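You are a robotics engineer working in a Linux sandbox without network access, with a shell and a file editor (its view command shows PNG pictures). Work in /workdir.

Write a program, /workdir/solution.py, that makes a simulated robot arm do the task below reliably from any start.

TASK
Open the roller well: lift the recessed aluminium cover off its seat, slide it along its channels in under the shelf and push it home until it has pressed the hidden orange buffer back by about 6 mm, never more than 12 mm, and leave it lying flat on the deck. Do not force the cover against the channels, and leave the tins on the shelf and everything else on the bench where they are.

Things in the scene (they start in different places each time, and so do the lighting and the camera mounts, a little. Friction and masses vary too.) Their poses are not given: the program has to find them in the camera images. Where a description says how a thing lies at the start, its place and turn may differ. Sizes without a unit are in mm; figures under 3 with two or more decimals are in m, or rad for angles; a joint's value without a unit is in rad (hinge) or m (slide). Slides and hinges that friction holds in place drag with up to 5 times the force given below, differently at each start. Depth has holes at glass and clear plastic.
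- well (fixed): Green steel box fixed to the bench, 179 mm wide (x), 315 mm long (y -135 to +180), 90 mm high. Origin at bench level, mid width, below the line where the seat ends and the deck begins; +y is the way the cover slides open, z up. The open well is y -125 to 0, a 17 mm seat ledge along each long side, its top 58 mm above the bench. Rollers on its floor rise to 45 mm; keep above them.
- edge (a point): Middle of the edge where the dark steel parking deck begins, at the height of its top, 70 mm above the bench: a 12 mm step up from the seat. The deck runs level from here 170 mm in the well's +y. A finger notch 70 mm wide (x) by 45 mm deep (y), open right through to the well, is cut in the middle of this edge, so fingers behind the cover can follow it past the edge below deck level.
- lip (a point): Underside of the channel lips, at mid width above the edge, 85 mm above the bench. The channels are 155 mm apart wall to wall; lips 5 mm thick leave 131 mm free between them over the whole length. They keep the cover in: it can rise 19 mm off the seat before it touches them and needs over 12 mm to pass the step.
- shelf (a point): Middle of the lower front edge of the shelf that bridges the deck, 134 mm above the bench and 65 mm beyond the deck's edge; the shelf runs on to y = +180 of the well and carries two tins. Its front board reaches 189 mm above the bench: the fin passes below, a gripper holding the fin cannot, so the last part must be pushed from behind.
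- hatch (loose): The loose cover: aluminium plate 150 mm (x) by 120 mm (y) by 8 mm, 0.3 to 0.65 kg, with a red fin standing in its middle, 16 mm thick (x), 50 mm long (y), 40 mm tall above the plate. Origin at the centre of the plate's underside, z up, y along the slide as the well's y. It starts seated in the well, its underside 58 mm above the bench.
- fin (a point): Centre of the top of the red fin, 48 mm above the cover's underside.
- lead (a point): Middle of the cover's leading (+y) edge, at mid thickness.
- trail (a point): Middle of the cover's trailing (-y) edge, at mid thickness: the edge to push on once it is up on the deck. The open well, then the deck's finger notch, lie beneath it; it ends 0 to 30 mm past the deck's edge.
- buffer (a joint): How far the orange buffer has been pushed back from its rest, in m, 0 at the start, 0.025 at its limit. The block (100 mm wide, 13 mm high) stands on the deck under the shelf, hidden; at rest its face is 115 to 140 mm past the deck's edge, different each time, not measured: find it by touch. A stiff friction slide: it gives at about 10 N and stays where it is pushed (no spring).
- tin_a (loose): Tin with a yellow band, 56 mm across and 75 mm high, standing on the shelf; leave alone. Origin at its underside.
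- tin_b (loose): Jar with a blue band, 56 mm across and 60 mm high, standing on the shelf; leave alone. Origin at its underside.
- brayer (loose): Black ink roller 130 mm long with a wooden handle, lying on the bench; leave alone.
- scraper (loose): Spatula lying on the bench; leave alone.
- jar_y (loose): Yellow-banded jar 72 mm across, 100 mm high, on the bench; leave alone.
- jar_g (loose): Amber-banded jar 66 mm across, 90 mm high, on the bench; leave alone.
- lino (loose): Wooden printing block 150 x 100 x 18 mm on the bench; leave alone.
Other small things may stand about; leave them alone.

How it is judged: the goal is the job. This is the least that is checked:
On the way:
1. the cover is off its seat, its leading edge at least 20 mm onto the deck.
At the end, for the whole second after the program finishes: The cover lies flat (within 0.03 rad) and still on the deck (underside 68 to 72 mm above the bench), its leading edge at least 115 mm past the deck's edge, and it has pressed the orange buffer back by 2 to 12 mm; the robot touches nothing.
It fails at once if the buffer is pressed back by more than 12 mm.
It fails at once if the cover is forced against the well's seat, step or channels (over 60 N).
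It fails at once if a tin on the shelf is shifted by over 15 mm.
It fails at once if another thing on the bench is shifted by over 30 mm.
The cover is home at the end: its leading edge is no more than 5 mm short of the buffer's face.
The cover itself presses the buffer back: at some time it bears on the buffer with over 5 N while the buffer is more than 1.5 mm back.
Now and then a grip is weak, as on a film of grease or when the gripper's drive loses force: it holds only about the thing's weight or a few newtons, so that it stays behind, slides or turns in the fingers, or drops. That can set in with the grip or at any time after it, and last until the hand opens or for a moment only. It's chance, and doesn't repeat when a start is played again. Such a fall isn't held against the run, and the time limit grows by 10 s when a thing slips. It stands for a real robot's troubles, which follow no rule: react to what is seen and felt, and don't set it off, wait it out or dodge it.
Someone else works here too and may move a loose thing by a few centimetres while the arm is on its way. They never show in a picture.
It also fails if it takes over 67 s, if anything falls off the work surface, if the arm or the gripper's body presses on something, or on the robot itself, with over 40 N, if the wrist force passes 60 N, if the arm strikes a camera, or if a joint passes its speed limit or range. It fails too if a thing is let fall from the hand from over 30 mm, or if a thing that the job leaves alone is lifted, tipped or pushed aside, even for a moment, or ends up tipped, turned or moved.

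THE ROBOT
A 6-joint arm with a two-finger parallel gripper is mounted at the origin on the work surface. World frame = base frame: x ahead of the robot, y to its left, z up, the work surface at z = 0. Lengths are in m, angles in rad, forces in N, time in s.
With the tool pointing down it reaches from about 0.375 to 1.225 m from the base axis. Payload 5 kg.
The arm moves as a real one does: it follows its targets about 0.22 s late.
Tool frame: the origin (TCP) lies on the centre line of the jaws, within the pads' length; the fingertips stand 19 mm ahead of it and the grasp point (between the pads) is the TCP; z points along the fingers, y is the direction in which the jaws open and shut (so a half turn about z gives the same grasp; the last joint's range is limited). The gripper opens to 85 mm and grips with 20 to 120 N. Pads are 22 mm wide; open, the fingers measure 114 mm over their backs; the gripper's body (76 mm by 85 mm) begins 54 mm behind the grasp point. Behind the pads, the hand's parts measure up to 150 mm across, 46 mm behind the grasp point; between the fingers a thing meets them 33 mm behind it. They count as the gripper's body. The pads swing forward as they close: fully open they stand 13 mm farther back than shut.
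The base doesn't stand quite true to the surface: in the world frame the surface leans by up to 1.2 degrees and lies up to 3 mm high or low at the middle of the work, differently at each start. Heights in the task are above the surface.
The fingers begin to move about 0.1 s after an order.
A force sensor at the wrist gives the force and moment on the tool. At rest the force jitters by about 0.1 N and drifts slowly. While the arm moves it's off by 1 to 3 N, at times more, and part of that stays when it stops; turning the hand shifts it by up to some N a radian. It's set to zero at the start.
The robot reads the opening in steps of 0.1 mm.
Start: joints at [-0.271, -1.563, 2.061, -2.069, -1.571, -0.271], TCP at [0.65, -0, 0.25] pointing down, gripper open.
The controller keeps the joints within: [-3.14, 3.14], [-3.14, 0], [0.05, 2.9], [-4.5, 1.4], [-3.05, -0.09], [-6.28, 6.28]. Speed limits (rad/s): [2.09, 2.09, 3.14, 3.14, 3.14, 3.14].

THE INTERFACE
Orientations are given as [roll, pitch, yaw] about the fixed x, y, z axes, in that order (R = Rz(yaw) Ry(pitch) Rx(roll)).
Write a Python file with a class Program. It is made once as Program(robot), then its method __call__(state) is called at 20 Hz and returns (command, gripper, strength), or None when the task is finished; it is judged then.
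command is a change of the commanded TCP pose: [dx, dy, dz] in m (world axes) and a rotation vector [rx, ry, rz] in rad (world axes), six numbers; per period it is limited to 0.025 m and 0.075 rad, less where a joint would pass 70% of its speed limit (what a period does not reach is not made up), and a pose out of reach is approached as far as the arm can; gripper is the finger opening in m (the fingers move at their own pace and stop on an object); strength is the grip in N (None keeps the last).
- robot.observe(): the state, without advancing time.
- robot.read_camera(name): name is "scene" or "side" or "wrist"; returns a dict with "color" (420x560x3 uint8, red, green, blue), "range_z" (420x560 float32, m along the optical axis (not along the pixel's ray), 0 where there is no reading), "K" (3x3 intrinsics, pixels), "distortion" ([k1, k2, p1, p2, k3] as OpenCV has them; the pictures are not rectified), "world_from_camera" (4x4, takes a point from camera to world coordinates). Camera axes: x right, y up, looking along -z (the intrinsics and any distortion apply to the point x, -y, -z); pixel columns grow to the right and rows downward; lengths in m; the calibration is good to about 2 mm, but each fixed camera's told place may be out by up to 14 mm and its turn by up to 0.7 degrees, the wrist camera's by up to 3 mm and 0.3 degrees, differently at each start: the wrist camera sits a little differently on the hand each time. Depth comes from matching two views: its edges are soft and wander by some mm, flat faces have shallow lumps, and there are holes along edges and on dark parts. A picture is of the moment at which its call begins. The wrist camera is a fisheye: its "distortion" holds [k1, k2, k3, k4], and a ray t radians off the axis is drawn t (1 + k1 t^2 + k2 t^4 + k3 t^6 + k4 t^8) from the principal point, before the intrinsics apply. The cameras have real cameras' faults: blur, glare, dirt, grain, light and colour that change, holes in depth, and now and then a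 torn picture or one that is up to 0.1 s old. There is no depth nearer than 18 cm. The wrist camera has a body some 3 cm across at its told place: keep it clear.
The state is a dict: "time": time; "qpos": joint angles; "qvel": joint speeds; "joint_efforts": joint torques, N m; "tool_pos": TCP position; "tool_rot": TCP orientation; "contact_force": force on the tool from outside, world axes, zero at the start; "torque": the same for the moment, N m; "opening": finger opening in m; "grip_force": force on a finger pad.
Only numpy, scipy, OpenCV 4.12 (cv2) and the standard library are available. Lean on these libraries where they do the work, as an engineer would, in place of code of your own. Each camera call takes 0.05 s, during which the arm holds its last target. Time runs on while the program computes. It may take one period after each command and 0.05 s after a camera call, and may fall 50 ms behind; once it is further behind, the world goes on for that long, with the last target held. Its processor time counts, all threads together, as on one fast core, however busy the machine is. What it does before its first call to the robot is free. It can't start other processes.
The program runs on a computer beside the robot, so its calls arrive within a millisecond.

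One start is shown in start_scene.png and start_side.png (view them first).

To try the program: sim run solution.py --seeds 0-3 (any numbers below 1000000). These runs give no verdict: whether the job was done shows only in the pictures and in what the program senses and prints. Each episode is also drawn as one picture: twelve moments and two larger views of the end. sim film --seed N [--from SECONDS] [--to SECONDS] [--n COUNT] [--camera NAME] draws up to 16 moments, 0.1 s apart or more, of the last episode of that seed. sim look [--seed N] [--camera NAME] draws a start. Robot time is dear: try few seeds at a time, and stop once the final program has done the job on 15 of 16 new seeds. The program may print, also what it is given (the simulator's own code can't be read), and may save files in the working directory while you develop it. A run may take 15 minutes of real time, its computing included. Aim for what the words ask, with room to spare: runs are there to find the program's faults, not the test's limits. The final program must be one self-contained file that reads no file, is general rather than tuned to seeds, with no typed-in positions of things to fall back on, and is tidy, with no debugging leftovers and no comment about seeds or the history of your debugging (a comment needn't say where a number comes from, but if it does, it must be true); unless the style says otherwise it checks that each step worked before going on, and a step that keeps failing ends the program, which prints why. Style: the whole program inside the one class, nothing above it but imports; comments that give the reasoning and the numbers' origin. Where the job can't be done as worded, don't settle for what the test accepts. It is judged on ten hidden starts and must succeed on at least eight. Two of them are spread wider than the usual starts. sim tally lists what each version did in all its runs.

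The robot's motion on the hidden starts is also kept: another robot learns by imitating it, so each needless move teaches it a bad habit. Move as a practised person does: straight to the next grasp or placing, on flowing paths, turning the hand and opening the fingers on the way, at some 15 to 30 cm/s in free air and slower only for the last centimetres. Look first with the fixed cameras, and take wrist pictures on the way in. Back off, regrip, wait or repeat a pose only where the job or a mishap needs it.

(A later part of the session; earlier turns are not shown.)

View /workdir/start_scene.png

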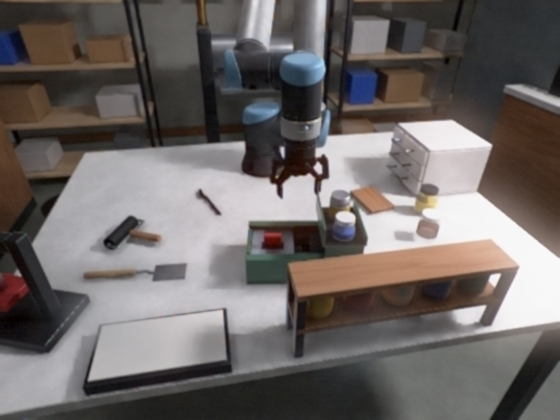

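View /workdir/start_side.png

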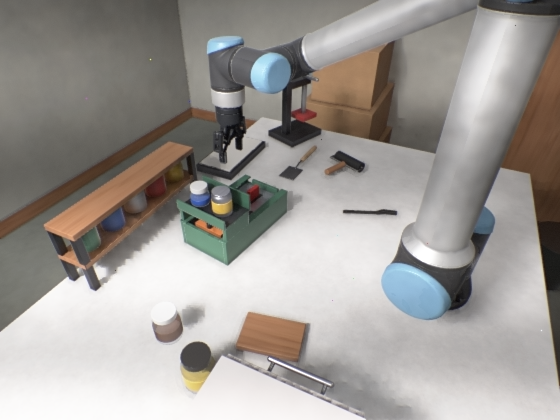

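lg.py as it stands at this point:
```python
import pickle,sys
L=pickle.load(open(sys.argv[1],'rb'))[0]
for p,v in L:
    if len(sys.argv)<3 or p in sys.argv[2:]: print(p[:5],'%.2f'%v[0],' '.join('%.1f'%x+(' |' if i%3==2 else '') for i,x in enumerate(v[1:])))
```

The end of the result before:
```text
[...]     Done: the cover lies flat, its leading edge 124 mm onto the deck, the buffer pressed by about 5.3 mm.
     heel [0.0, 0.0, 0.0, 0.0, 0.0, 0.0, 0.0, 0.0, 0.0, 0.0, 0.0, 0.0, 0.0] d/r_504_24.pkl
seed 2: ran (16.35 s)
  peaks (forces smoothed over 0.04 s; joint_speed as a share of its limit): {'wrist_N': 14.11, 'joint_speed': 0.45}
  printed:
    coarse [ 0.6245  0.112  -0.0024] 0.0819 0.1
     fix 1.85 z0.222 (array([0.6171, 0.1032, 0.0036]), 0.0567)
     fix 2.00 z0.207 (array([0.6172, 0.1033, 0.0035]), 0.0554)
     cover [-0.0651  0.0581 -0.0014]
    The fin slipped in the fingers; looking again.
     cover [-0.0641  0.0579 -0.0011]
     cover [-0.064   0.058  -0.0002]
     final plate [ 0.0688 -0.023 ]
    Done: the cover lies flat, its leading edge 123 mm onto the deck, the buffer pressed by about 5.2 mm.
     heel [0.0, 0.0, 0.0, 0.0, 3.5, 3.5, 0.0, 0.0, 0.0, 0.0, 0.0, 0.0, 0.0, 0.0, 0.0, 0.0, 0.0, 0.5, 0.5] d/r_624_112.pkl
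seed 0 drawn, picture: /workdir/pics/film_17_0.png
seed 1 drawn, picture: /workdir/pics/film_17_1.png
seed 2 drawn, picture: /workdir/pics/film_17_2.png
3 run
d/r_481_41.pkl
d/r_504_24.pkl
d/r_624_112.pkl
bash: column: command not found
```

```bash
cd /workdir; for f in d/r_*pkl; do python3 lg.py $f step_behind push_home withdraw | awk '{print substr($1,1,1),$4,$8,"F",$11,$12,$13}' > $f.txt; done; paste d/r_*.txt; rm d/*.txt; python3 lg.py d/r_504_24.pkl carry step_behind
```

View /workdir/pics/film_17_0.png

```text
s 14.0 13.0 F 0.0 0.1 0.2	s 14.0 13.0 F -0.1 0.1 4.0	s 14.0 13.0 F 0.3 -0.0 0.1
s 14.0 10.0 F -0.1 0.1 0.1	s 14.0 10.0 F -0.1 0.0 3.9	s 14.0 10.0 F 0.4 -0.1 0.0
s 13.9 5.2 F -0.2 -0.0 -0.0	s 13.9 5.2 F 0.1 -0.1 3.6	s 13.9 5.2 F 0.2 0.0 -0.0
s 13.6 -1.2 F -0.1 0.4 0.3	s 13.6 -1.2 F -0.2 0.1 3.3	s 13.6 -1.2 F 0.2 0.4 0.0
s 12.7 -8.9 F -0.2 0.6 -0.4	s 12.7 -8.9 F 0.0 1.1 4.0	s 12.7 -8.9 F 0.2 0.5 -0.4
s 10.8 -17.5 F -0.1 1.2 -0.2	s 10.8 -17.5 F 0.5 0.6 3.1	s 10.8 -17.5 F -0.3 1.2 0.7
s 7.5 -26.5 F -1.2 0.9 -0.4	s 7.6 -26.5 F 0.4 0.2 3.1	s 7.5 -26.5 F 0.4 1.1 0.9
s 3.0 -35.5 F -1.4 -0.1 -0.4	s 3.0 -35.5 F -0.2 1.8 4.3	s 3.0 -35.5 F 0.8 0.4 -0.6
s -2.7 -44.1 F -0.7 0.2 -0.3	s -2.8 -44.1 F -0.1 0.9 2.9	s -2.7 -44.1 F 0.1 1.0 -0.6
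s -9.5 -51.8 F 0.9 0.2 -0.3	s -9.6 -51.8 F -0.0 -0.6 3.6	s -9.6 -51.8 F -0.6 -0.5 -0.1
s -17.1 -58.2 F 1.8 -0.0 1.1	s -17.2 -58.2 F -1.7 -2.1 4.4	s -17.2 -58.2 F 0.4 -1.2 0.2
s -25.1 -63.0 F 0.0 -0.3 0.3	s -25.2 -63.0 F 0.8 0.0 4.2	s -25.2 -63.0 F 1.2 -0.6 -1.2
s -33.2 -66.0 F -0.5 -0.7 -0.3	s -33.2 -66.0 F -0.9 0.7 1.6	s -33.2 -66.0 F 0.4 -0.3 -0.5
s -40.9 -67.0 F 1.3 -0.7 1.3	s -40.9 -67.0 F 0.0 0.3 2.7	s -40.9 -67.0 F -0.5 -0.2 -0.5
s -47.8 -67.0 F -0.8 -0.5 1.8	s -47.8 -67.0 F 0.1 -0.8 3.1	s -47.9 -67.0 F 0.1 -0.3 -0.1
s -53.7 -67.0 F -0.3 -0.6 0.9	s -53.7 -67.0 F -1.4 -0.4 4.0	s -53.7 -67.0 F 0.1 -0.4 0.7
s -58.2 -67.0 F -0.0 -0.5 0.6	s -58.3 -67.0 F -0.3 -1.0 3.8	s -58.3 -67.0 F 0.8 -0.1 -0.4
s -61.4 -67.0 F 0.0 -1.1 0.8	s -61.5 -67.0 F 0.7 -0.6 3.5	s -61.5 -67.0 F 0.3 -0.2 0.0
s -63.5 -67.0 F 0.2 0.1 0.9	s -63.5 -67.0 F -0.3 -0.1 4.1	s -63.6 -67.0 F 1.0 -0.0 -0.7
s -64.9 -67.0 F 0.4 0.5 1.1	s -64.9 -67.0 F -0.3 0.9 4.1	s -64.9 -67.0 F 1.0 1.2 -0.1
s -65.7 -67.0 F -0.4 0.0 0.2	s -65.7 -67.0 F -0.6 0.1 3.2	s -65.7 -67.0 F 0.8 0.5 -0.4
p -66.2 -66.5 F -0.3 0.4 -0.8	p -66.2 -66.5 F -0.0 -0.4 3.4	p -66.2 -66.5 F -0.0 -0.2 0.1
p -66.5 -64.9 F -0.1 0.0 -0.5	p -66.5 -64.9 F -0.1 -1.0 3.0	p -66.5 -64.9 F 0.1 -0.4 -0.1
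p -66.7 -62.3 F 0.5 0.0 0.3	p -66.7 -62.3 F -0.8 -0.6 3.6	p -66.7 -62.3 F 0.3 -0.0 0.3
p -66.6 -58.9 F -0.1 0.1 0.3	p -66.6 -58.9 F 0.1 -0.7 3.5	p -66.6 -58.9 F 0.4 -0.3 -0.1
p -66.2 -54.8 F -0.1 0.1 -0.0	p -66.2 -54.8 F 0.4 -0.5 4.0	p -66.2 -54.8 F 0.4 -0.2 -0.4
p -65.2 -50.3 F -0.1 -0.4 0.1	p -65.2 -50.3 F 0.0 -0.7 4.2	p -65.2 -50.3 F 0.3 -0.1 0.3
p -63.5 -45.5 F 0.5 -0.2 -0.1	p -63.5 -45.5 F -0.3 -1.1 3.6	p -63.6 -45.5 F -0.5 -0.2 -0.2
p -61.1 -40.7 F -0.1 -0.2 -0.5	p -61.1 -40.7 F 0.1 -0.5 3.4	p -61.2 -40.7 F 0.0 0.0 -0.5
p -58.1 -36.2 F -0.3 -0.3 -0.6	p -58.1 -36.2 F -0.2 -1.3 3.9	p -58.1 -36.2 F 0.5 0.0 0.5
p -54.5 -32.1 F -0.3 -0.8 -0.1	p -54.5 -32.1 F -0.6 -4.5 4.4	p -54.6 -32.1 F -0.4 0.1 -0.4
p -50.5 -28.7 F -0.9 -0.9 1.3	p -50.5 -28.7 F -0.5 -2.6 5.5	p -50.6 -28.7 F -0.3 -0.8 0.7
p -46.3 -26.1 F 0.4 -0.4 1.3	p -46.3 -26.1 F -0.8 -1.5 5.9	p -46.3 -26.1 F -0.6 -1.5 -0.1
p -42.0 -24.0 F 0.5 -0.9 1.5	p -42.0 -24.0 F -0.9 -0.2 4.4	p -42.0 -24.0 F 0.3 -1.7 1.3
p -38.0 -23.0 F -0.0 0.1 1.9	p -37.9 -23.0 F -0.2 -0.9 4.9	p -38.0 -23.0 F 0.6 -0.7 1.2
p -34.3 -22.5 F -0.3 -0.5 1.6	p -34.3 -22.5 F 1.0 -0.5 5.2	p -34.3 -22.5 F -0.1 -0.6 0.2
p -31.1 -22.0 F -0.7 -0.8 1.2	p -31.0 -22.0 F -0.4 -0.3 5.2	p -31.1 -22.0 F 0.6 -0.6 1.1
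p -28.4 -21.5 F -0.1 -0.1 0.5	p -28.4 -21.5 F -0.5 0.1 4.0	p -28.4 -21.5 F 0.1 -0.7 0.5
p -26.4 -21.0 F 0.2 -0.4 1.5	p -26.4 -21.0 F -0.4 -0.6 4.9	p -26.4 -21.0 F 0.3 -1.0 0.6
p -24.9 -20.5 F -0.6 -1.0 1.1	p -24.9 -20.5 F 0.4 -1.3 4.7	p -24.9 -20.5 F 0.4 -0.5 0.6
p -23.8 -20.0 F -0.3 -0.7 1.1	p -23.7 -20.0 F 0.3 -0.3 4.1	p -23.7 -20.0 F 0.7 -0.7 0.9
p -22.9 -19.5 F 0.0 -1.4 1.2	p -22.8 -19.5 F -0.3 -1.0 4.3	p -22.9 -19.5 F -0.0 -0.8 1.0
p -22.1 -19.0 F 0.3 -1.2 1.0	p -22.1 -19.0 F -0.3 -0.7 4.9	p -22.1 -19.0 F 0.7 -1.5 1.2
p -21.5 -18.5 F -0.5 -1.5 1.6	p -21.5 -18.5 F -0.1 -1.1 4.5	p -21.5 -18.5 F 0.2 -1.2 1.1
p -20.9 -18.0 F -0.1 -1.4 1.3	p -20.9 -18.0 F 0.4 -1.2 4.7	p -20.9 -18.0 F 0.5 -1.2 1.5
p -20.3 -17.5 F -0.4 -1.0 1.3	p -20.3 -17.5 F 0.4 -1.0 4.2	p -20.3 -17.5 F 0.5 -1.2 1.1
p -19.8 -17.0 F 0.1 -1.0 1.0	p -19.8 -17.0 F 0.3 -1.1 4.4	p -19.8 -17.0 F 0.5 -1.3 0.9
p -19.3 -16.5 F -0.1 -1.2 0.8	p -19.3 -16.5 F 0.0 -0.8 4.5	p -19.3 -16.5 F 0.5 -1.1 0.6
p -18.8 -16.0 F 0.0 -1.3 0.9	p -18.8 -16.0 F -0.2 -0.6 4.2	p -18.8 -16.0 F 0.6 -0.8 0.7
p -18.2 -15.5 F -0.1 -1.8 0.5	p -18.3 -15.5 F -0.1 -1.0 4.3	p -18.3 -15.5 F 0.5 -1.3 0.8
p -17.7 -15.0 F -0.0 -1.3 1.0	p -17.7 -15.0 F -0.0 -1.1 4.2	p -17.8 -15.0 F 0.8 -1.3 0.6
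p -17.2 -14.5 F 0.2 -1.0 0.9	p -17.2 -14.5 F 0.3 -1.2 4.5	p -17.3 -14.5 F 0.4 -1.2 0.8
p -16.7 -14.0 F 0.2 -1.1 0.8	p -16.7 -14.0 F 0.0 -1.2 4.2	p -16.8 -14.0 F 0.6 -1.2 0.8
p -16.2 -13.5 F -0.3 -0.9 0.5	p -16.2 -13.5 F 0.2 -1.3 4.4	p -16.2 -13.5 F 0.4 -1.0 1.0
p -15.7 -13.0 F -0.2 -1.2 0.7	p -15.7 -13.0 F -0.1 -1.2 4.2	p -15.7 -13.0 F 0.5 -1.2 0.7
p -15.2 -12.5 F -0.7 -1.2 0.8	p -15.2 -12.5 F -0.0 -1.1 4.2	p -15.3 -12.5 F 0.4 -1.8 0.5
p -14.7 -12.0 F -0.2 -1.3 1.1	p -14.7 -12.0 F 0.0 -1.3 4.3	p -14.7 -12.0 F 0.4 -1.6 0.5
p -14.2 -11.5 F -0.4 -1.5 0.9	p -14.2 -11.5 F 0.4 -1.2 4.1	p -14.3 -11.5 F 0.1 -1.5 0.5
p -13.7 -11.0 F -0.4 -1.0 0.9	p -13.7 -11.0 F -0.0 -1.3 4.3	p -13.8 -11.0 F 0.3 -1.3 0.9
p -13.2 -10.5 F 0.0 -1.2 1.0	p -13.2 -10.5 F 0.3 -1.1 4.6	p -13.4 -10.9 F 1.3 -8.6 -0.6
p -12.7 -10.0 F -0.1 -1.4 0.7	p -12.7 -10.0 F 0.3 -1.0 4.6	p -13.2 -10.7 F 1.2 -13.2 -1.4
p -12.2 -9.5 F -0.1 -1.1 1.0	p -12.2 -9.5 F -0.7 -4.5 4.6	p -12.9 -10.3 F 0.9 -12.9 -1.4
p -11.7 -9.0 F -0.1 -1.3 0.8	p -12.0 -9.4 F -1.6 -12.0 3.4	p -12.5 -9.7 F 0.5 -12.8 -1.0
p -11.2 -8.5 F 0.2 -1.2 0.8	p -11.8 -9.2 F -2.0 -13.6 2.7	p -12.2 -9.2 F 0.3 -13.0 -1.3
p -10.7 -8.0 F -0.2 -1.1 1.1	p -11.3 -8.8 F -2.0 -13.2 2.4	p -11.9 -8.6 F 0.6 -13.7 -1.1
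p -10.2 -7.5 F -0.0 -1.0 1.0	p -10.9 -8.3 F -2.1 -13.1 2.9	p -11.5 -8.1 F 0.5 -13.6 -1.3
p -9.7 -7.0 F -0.4 -1.1 0.8	p -10.6 -7.8 F -2.0 -13.1 2.6	p -11.1 -7.7 F 0.6 -13.1 -1.1
p -9.2 -6.5 F 0.1 -1.1 0.7	p -10.2 -7.2 F -1.8 -13.0 3.0	p -10.6 -7.5 F 0.6 -13.2 -1.0
p -8.7 -6.0 F 0.4 -1.4 1.3	p -9.9 -6.7 F -2.0 -13.1 3.1	p -10.1 -7.4 F 0.7 -13.5 -1.0
p -8.2 -5.5 F 0.1 -1.5 1.0	p -9.5 -6.3 F -1.9 -13.6 2.9	p -9.7 -7.4 F 0.5 -13.4 -1.2
p -7.7 -5.0 F -0.0 -1.2 0.8	p -9.0 -6.1 F -1.8 -13.4 3.1	p -9.2 -7.4 F 0.1 -12.7 -0.7
p -7.2 -4.5 F -0.2 -1.4 0.8	p -8.5 -6.0 F -2.0 -13.3 3.4	p -8.9 -7.4 F 0.0 -12.8 -0.8
p -6.7 -4.0 F -0.1 -1.0 0.8	p -8.1 -6.0 F -2.2 -13.5 3.5	p -8.6 -7.4 F 0.2 -13.1 -1.4
p -6.2 -3.5 F 0.0 -1.1 1.2	p -7.7 -6.0 F -2.2 -13.2 3.2	p -8.4 -7.4 F 0.3 -13.1 -0.7
p -5.7 -3.0 F -0.4 -0.8 0.6	p -7.3 -6.0 F -2.2 -13.3 3.0	p -8.4 -7.4 F -0.0 -13.0 -1.0
p -5.2 -2.5 F -0.2 -0.9 0.8	p -7.1 -6.0 F -2.2 -13.0 2.9	p -8.3 -7.4 F 0.4 -13.0 -0.9
p -4.7 -2.0 F -0.0 -0.9 0.7	p -6.9 -6.0 F -2.0 -12.9 2.9	p -8.2 -7.4 F 0.2 -13.0 -1.2
p -4.2 -1.5 F -0.2 -0.8 0.6	p -6.8 -6.0 F -2.1 -12.7 3.3	p -8.2 -7.4 F 0.0 -13.1 -0.8
p -3.7 -1.0 F 0.1 -1.1 0.8	p -6.8 -6.0 F -2.1 -12.8 2.9	p -8.2 -7.4 F 0.2 -12.9 -0.8
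p -3.2 -0.5 F 0.0 -0.6 0.5	p -6.7 -6.0 F -2.1 -12.8 3.1	p -8.2 -7.4 F 0.2 -13.0 -1.0
p -2.7 -0.0 F -0.1 -0.9 0.6	p -6.7 -6.0 F -2.0 -13.0 3.2	p -8.2 -7.4 F 0.2 -12.7 -0.7
p -2.2 0.5 F -0.6 -0.9 0.9	p -6.7 -6.0 F -2.0 -13.0 3.0	p -8.2 -7.4 F 0.1 -12.9 -0.9
p -1.7 1.0 F 0.0 -1.3 1.0	p -6.7 -6.0 F -2.1 -12.9 3.1	p -8.1 -7.4 F 0.0 -13.1 -0.8
p -1.2 1.5 F -0.0 -1.4 0.5	p -6.7 -6.0 F -2.3 -13.0 3.1	w -8.2 -7.9 F 0.4 -12.8 -1.0
p -0.7 2.0 F -0.3 -0.8 0.9	p -6.7 -6.0 F -2.0 -12.7 3.1	w -8.2 -9.3 F 0.2 -12.9 -1.0
p -0.2 2.5 F -0.1 -0.7 0.4	p -6.7 -6.0 F -2.0 -12.7 3.1	w -8.2 -11.5 F 0.3 -12.7 -1.0
p 0.3 3.0 F 0.1 -1.0 1.1	w -6.7 -6.5 F -2.2 -12.9 3.1	w -8.4 -14.3 F 0.7 -10.3 -0.6
p 0.8 3.5 F 0.2 -1.0 0.8	w -6.7 -7.9 F -1.9 -12.8 3.1	w -8.5 -17.4 F 1.3 -2.7 -0.3
p 1.3 4.0 F 0.3 -1.1 1.0	w -6.7 -10.1 F -1.9 -12.7 3.1	w -9.1 -20.5 F 0.6 0.5 -0.1
p 1.8 4.5 F 0.2 -1.2 1.1	w -6.8 -12.9 F -1.8 -10.2 3.5	w -10.4 -23.2 F 0.1 0.1 -0.1
p 2.3 5.0 F 0.5 -1.2 1.0	w -7.1 -16.0 F -1.3 -2.6 5.0	w -12.3 -25.5 F 0.2 0.7 -0.5
p 2.8 5.5 F -0.3 -1.2 1.0	w -7.7 -19.1 F 0.2 0.6 3.4	w -14.6 -26.9 F 0.9 0.9 -1.1
p 3.3 6.0 F -0.5 -1.4 0.7	w -9.0 -21.9 F -0.5 0.9 3.4	w -17.1 -27.4 F 0.2 -0.0 -1.4
p 3.8 6.5 F -0.3 -1.2 0.4	w -10.9 -24.1 F -0.5 1.0 4.1	w -19.6 -27.4 F 0.7 -0.8 -2.3
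p 4.3 7.0 F 0.2 -1.1 0.8	w -13.2 -25.5 F 0.2 0.5 3.8	w -21.9 -27.4 F 0.3 -0.0 -1.2
p 4.8 7.5 F 0.2 -1.2 0.6	w -15.8 -26.0 F 0.5 0.7 3.7	w -23.8 -27.4 F 0.4 -0.5 -1.2
p 5.3 8.0 F 0.2 -1.0 0.3	w -18.3 -26.0 F -0.0 -1.1 2.9	w -25.1 -27.4 F -0.9 0.1 -2.1
p 5.8 8.5 F 0.4 -0.9 0.6	w -20.5 -26.0 F -1.1 -0.4 3.7	w -26.0 -27.4 F -0.5 0.5 0.3
p 6.3 9.0 F -0.1 -1.5 0.4	w -22.3 -26.0 F -0.5 -0.6 3.4	w -26.6 -27.4 F -0.3 1.4 0.7
p 6.8 9.5 F -0.3 -0.9 0.2	w -23.7 -26.0 F 0.6 -0.3 2.3	w -26.9 -27.4 F 0.8 0.5 1.6
p 7.2 9.6 F -0.0 -7.1 -1.0	w -24.6 -26.0 F -0.3 0.3 4.2	w -27.1 -27.4 F 0.7 -0.1 1.8
p 7.4 9.9 F -0.4 -12.8 -1.8	w -25.2 -26.0 F 1.1 0.3 4.6	w -27.3 -27.4 F -0.3 0.1 1.0
p 7.7 10.3 F -1.0 -13.1 -1.7	w -25.6 -26.0 F -0.8 1.0 4.5	w -27.4 -27.4 F 0.3 0.4 -0.1
p 8.1 10.8 F -0.9 -12.8 -1.9	w -25.8 -26.0 F 0.6 1.4 4.6	
p 8.4 11.4 F -0.8 -12.9 -1.8	w -26.0 -26.0 F 0.9 -0.4 3.3	
p 8.8 11.9 F -0.9 -12.9 -2.2	w -26.0 -26.0 F 0.2 -0.6 3.9	
p 9.2 12.5 F -0.9 -12.8 -2.6		
p 9.6 12.9 F -0.7 -12.8 -1.8		
p 10.1 13.2 F -1.0 -12.9 -1.8		
p 10.6 13.2 F -0.7 -12.8 -1.4		
p 11.1 13.2 F -1.0 -13.1 -1.8		
p 11.5 13.2 F -0.6 -13.2 -1.7		
p 11.9 13.2 F -0.6 -12.6 -1.6		
p 12.1 13.2 F -0.9 -12.7 -1.6		
p 12.3 13.2 F -0.5 -12.6 -2.0		
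p 12.4 13.2 F -0.4 -12.6 -2.1		
p 12.5 13.2 F -0.6 -12.4 -1.8		
p 12.5 13.2 F -0.8 -12.3 -2.0		
p 12.6 13.2 F -0.7 -12.5 -2.0		
p 12.6 13.2 F -0.6 -12.4 -1.9		
p 12.6 13.2 F -0.5 -12.4 -1.8		
p 12.6 13.2 F -0.5 -12.3 -1.8		
p 12.6 13.2 F -0.7 -12.2 -2.0		
p 12.6 13.2 F -0.4 -12.4 -2.0		
w 12.6 12.8 F -0.7 -12.3 -1.7		
w 12.6 11.3 F -0.7 -12.4 -1.8		
w 12.6 9.1 F -0.4 -12.0 -1.8		
w 12.4 6.3 F -0.4 -9.4 -1.6		
w 12.2 3.2 F 0.8 -1.1 -0.4		
w 11.6 0.2 F 0.1 0.6 0.2		
w 10.3 -2.6 F -0.2 -0.2 -0.1		
w 8.3 -4.8 F -0.9 0.1 0.4		
w 6.0 -6.3 F -0.5 0.7 -0.5		
w 3.5 -6.8 F -0.7 0.2 -0.8		
w 1.0 -6.8 F -0.3 0.1 -1.6		
w -1.3 -6.8 F -0.3 -0.9 -0.4		
w -3.1 -6.8 F 0.0 -1.5 -0.9		
w -4.5 -6.8 F -0.0 -1.0 -0.4		
w -5.4 -6.8 F 0.5 0.9 -0.9		
w -6.0 -6.8 F 0.9 -0.9 -0.1		
w -6.4 -6.8 F -0.3 0.2 1.3		
w -6.6 -6.8 F 0.2 0.4 0.9		
w -6.8 -6.8 F 1.0 -0.2 0.1		
w -6.8 -6.8 F 0.7 -0.1 1.1		
carry 3.40 -0.0 -64.0 93.3 | -0.5 -64.0 93.3 | -13.5 3.6 22.2 | 15.6 26.3
carry 3.45 -0.1 -64.0 93.3 | -0.7 -64.0 94.4 | -12.4 3.8 20.9 | 15.6 26.4
carry 3.50 -0.1 -64.0 93.3 | -0.9 -64.0 96.1 | -9.9 3.4 17.7 | 15.6 25.9
carry 3.60 -0.4 -64.0 93.5 | -0.9 -64.0 100.7 | 0.4 -0.4 -4.2 | 15.6 24.3
carry 3.65 -0.8 -63.9 93.9 | -0.9 -64.0 103.1 | 0.1 -0.3 -4.5 | 15.6 24.4
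carry 3.70 -0.9 -63.9 94.6 | -0.9 -64.0 105.3 | 0.1 -0.6 -4.8 | 15.6 24.4
carry 3.80 -1.1 -63.9 97.8 | -0.9 -64.0 108.1 | 0.8 -0.5 -4.0 | 15.6 24.4
carry 3.85 -1.1 -63.9 99.9 | -0.9 -64.0 108.5 | 0.5 0.1 -4.2 | 15.6 24.4
carry 3.90 -1.1 -63.9 101.7 | -0.9 -64.0 108.5 | -0.4 -0.3 -4.1 | 15.6 24.4
carry 4.00 -1.1 -63.9 105.0 | -0.9 -63.8 108.5 | -0.0 -0.2 -3.9 | 15.6 24.4
carry 4.05 -1.1 -63.9 106.2 | -0.9 -63.3 108.5 | 0.1 0.1 -3.6 | 15.6 24.4
carry 4.10 -1.1 -63.9 107.0 | -0.9 -62.6 108.5 | -0.1 -0.3 -4.0 | 15.6 24.4
carry 4.20 -1.1 -63.7 107.8 | -0.9 -60.5 108.5 | 0.1 -0.6 -3.9 | 15.6 24.4
carry 4.25 -1.1 -63.4 108.0 | -0.9 -59.4 108.5 | 0.2 -0.7 -4.1 | 15.6 24.4
carry 4.30 -1.2 -63.0 108.1 | -0.9 -58.4 108.5 | 0.2 -0.5 -4.0 | 15.6 24.4
carry 4.40 -1.2 -61.5 108.2 | -0.9 -57.2 108.5 | -0.1 -0.3 -3.3 | 15.6 24.4
carry 4.45 -1.2 -60.6 108.2 | -0.9 -57.0 108.5 | -0.1 -0.4 -3.6 | 15.6 24.4
carry 4.50 -1.2 -59.8 108.2 | -0.9 -57.0 108.5 | 0.2 -0.2 -3.3 | 15.6 24.4
carry 4.60 -1.2 -58.3 108.3 | -0.9 -56.5 108.5 | 0.7 -0.5 -3.7 | 15.6 24.4
carry 4.65 -1.2 -57.8 108.3 | -0.9 -54.9 108.5 | 0.5 -0.8 -3.6 | 15.6 24.4
carry 4.70 -1.2 -57.5 108.3 | -0.9 -52.2 108.5 | 0.2 -0.8 -4.0 | 15.6 24.4
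carry 4.80 -1.2 -56.4 108.3 | -0.9 -44.3 108.5 | 0.3 -0.7 -3.5 | 15.6 24.4
carry 4.85 -1.2 -55.4 108.3 | -0.9 -39.2 108.5 | 0.6 -0.2 -3.6 | 15.6 24.4
carry 4.90 -1.2 -54.2 108.3 | -0.9 -33.6 108.5 | 0.0 -1.5 -3.7 | 15.6 24.4
carry 5.00 -1.1 -48.3 108.3 | -0.9 -21.5 108.5 | -0.4 -1.7 -3.1 | 15.6 24.4
carry 5.05 -1.1 -44.3 108.3 | -0.9 -15.3 108.5 | -0.8 -0.2 -3.9 | 15.6 24.4
carry 5.10 -1.1 -40.4 108.2 | -0.9 -9.4 108.5 | 0.0 -1.0 -4.1 | 15.6 24.4
carry 5.20 -1.0 -29.6 108.3 | -0.9 1.3 108.5 | -0.3 -0.6 -3.6 | 15.6 24.4
carry 5.25 -1.0 -23.7 108.3 | -0.9 5.7 108.5 | 0.1 1.1 -5.5 | 15.6 24.4
carry 5.30 -1.1 -18.5 108.2 | -0.9 9.2 108.5 | -0.2 -1.8 -3.5 | 15.6 24.4
carry 5.40 -1.0 -7.3 108.3 | -0.9 13.5 108.4 | -0.3 -0.9 -4.7 | 15.6 24.4
carry 5.45 -1.1 -2.2 108.3 | -0.9 14.0 107.9 | 0.6 0.4 -4.3 | 15.6 24.4
carry 5.50 -1.1 1.9 108.2 | -0.9 14.0 107.3 | 0.0 -0.8 -3.7 | 15.6 24.4
carry 5.60 -1.2 8.3 108.1 | -0.9 14.0 106.1 | 0.2 0.7 -4.1 | 15.6 24.4
carry 5.65 -1.2 10.4 107.9 | -0.9 14.0 105.6 | 0.6 0.1 -4.4 | 15.6 24.4
carry 5.70 -1.2 11.8 107.6 | -0.9 14.0 105.5 | -0.0 -0.2 -4.1 | 15.6 24.4
carry 5.80 -1.2 13.2 106.6 | -0.9 14.0 105.5 | 0.3 -0.3 -3.8 | 15.6 24.4
carry 5.85 -1.2 13.5 106.2 | -0.9 14.0 105.5 | 0.2 -0.3 -3.9 | 15.6 24.4
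carry 5.90 -1.2 13.7 105.8 | -0.9 14.0 105.5 | 0.0 -0.3 -3.9 | 15.6 24.4
carry 6.00 -1.2 14.0 105.5 | -0.9 14.0 105.5 | -0.3 -0.8 -3.7 | 15.6 24.4
carry 6.05 -1.2 14.0 105.4 | -0.9 14.0 105.5 | 0.2 -0.4 -3.7 | 15.6 24.4
carry 6.10 -1.2 14.0 105.3 | -0.9 14.0 105.5 | -0.0 -0.4 -3.2 | 15.6 24.5
carry 6.15 -1.1 14.0 105.4 | -0.9 14.0 105.5 | 0.2 -0.4 0.1 | 21.5 0.0
step_ 6.20 -1.0 14.0 105.5 | -0.9 13.0 105.5 | -0.1 0.1 4.0 | 28.9 0.0
step_ 6.25 -0.9 14.0 105.5 | -0.9 10.0 105.5 | -0.1 0.0 3.9 | 36.4 0.0
step_ 6.30 -0.9 13.9 105.5 | -0.9 5.2 105.4 | 0.1 -0.1 3.6 | 39.8 0.0
step_ 6.35 -0.9 13.6 105.5 | -0.9 -1.2 105.4 | -0.2 0.1 3.3 | 40.0 0.0
step_ 6.40 -0.9 12.7 105.5 | -0.9 -8.9 105.4 | 0.0 1.1 4.0 | 40.0 0.0
step_ 6.45 -1.0 10.8 105.5 | -0.9 -17.5 105.3 | 0.5 0.6 3.1 | 40.0 0.0
step_ 6.50 -0.9 7.6 105.5 | -0.9 -26.5 105.3 | 0.4 0.2 3.1 | 40.0 0.0
step_ 6.55 -0.9 3.0 105.4 | -0.9 -35.5 105.2 | -0.2 1.8 4.3 | 40.0 0.0
step_ 6.60 -0.9 -2.8 105.4 | -0.9 -44.1 105.1 | -0.1 0.9 2.9 | 40.0 0.0
step_ 6.65 -0.8 -9.6 105.4 | -0.9 -51.8 105.1 | -0.0 -0.6 3.6 | 40.0 0.0
step_ 6.70 -0.7 -17.2 105.3 | -0.9 -58.2 105.1 | -1.7 -2.1 4.4 | 40.0 0.0
step_ 6.75 -0.7 -25.2 105.3 | -0.9 -63.0 104.5 | 0.8 0.0 4.2 | 40.0 0.0
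step_ 6.80 -0.6 -33.2 105.2 | -0.9 -66.0 103.0 | -0.9 0.7 1.6 | 40.0 0.0
step_ 6.85 -0.6 -40.9 105.2 | -0.9 -67.0 100.7 | 0.0 0.3 2.7 | 40.0 0.0
step_ 6.90 -0.6 -47.8 105.0 | -0.9 -67.0 97.7 | 0.1 -0.8 3.1 | 34.1 0.0
step_ 6.95 -0.6 -53.7 104.5 | -0.9 -67.0 94.5 | -1.4 -0.4 4.0 | 26.7 0.0
step_ 7.00 -0.6 -58.3 103.6 | -0.9 -67.0 91.3 | -0.3 -1.0 3.8 | 19.2 0.0
step_ 7.05 -0.7 -61.5 102.0 | -0.9 -67.0 88.3 | 0.7 -0.6 3.5 | 11.8 0.0
step_ 7.10 -0.7 -63.5 100.0 | -0.9 -67.0 86.0 | -0.3 -0.1 4.1 | 4.2 0.0
step_ 7.15 -0.8 -64.9 97.4 | -0.9 -67.0 84.5 | -0.3 0.9 4.1 | 0.2 0.0
step_ 7.20 -0.8 -65.7 94.8 | -0.9 -67.0 84.0 | -0.6 0.1 3.2 | 0.0 0.0
```

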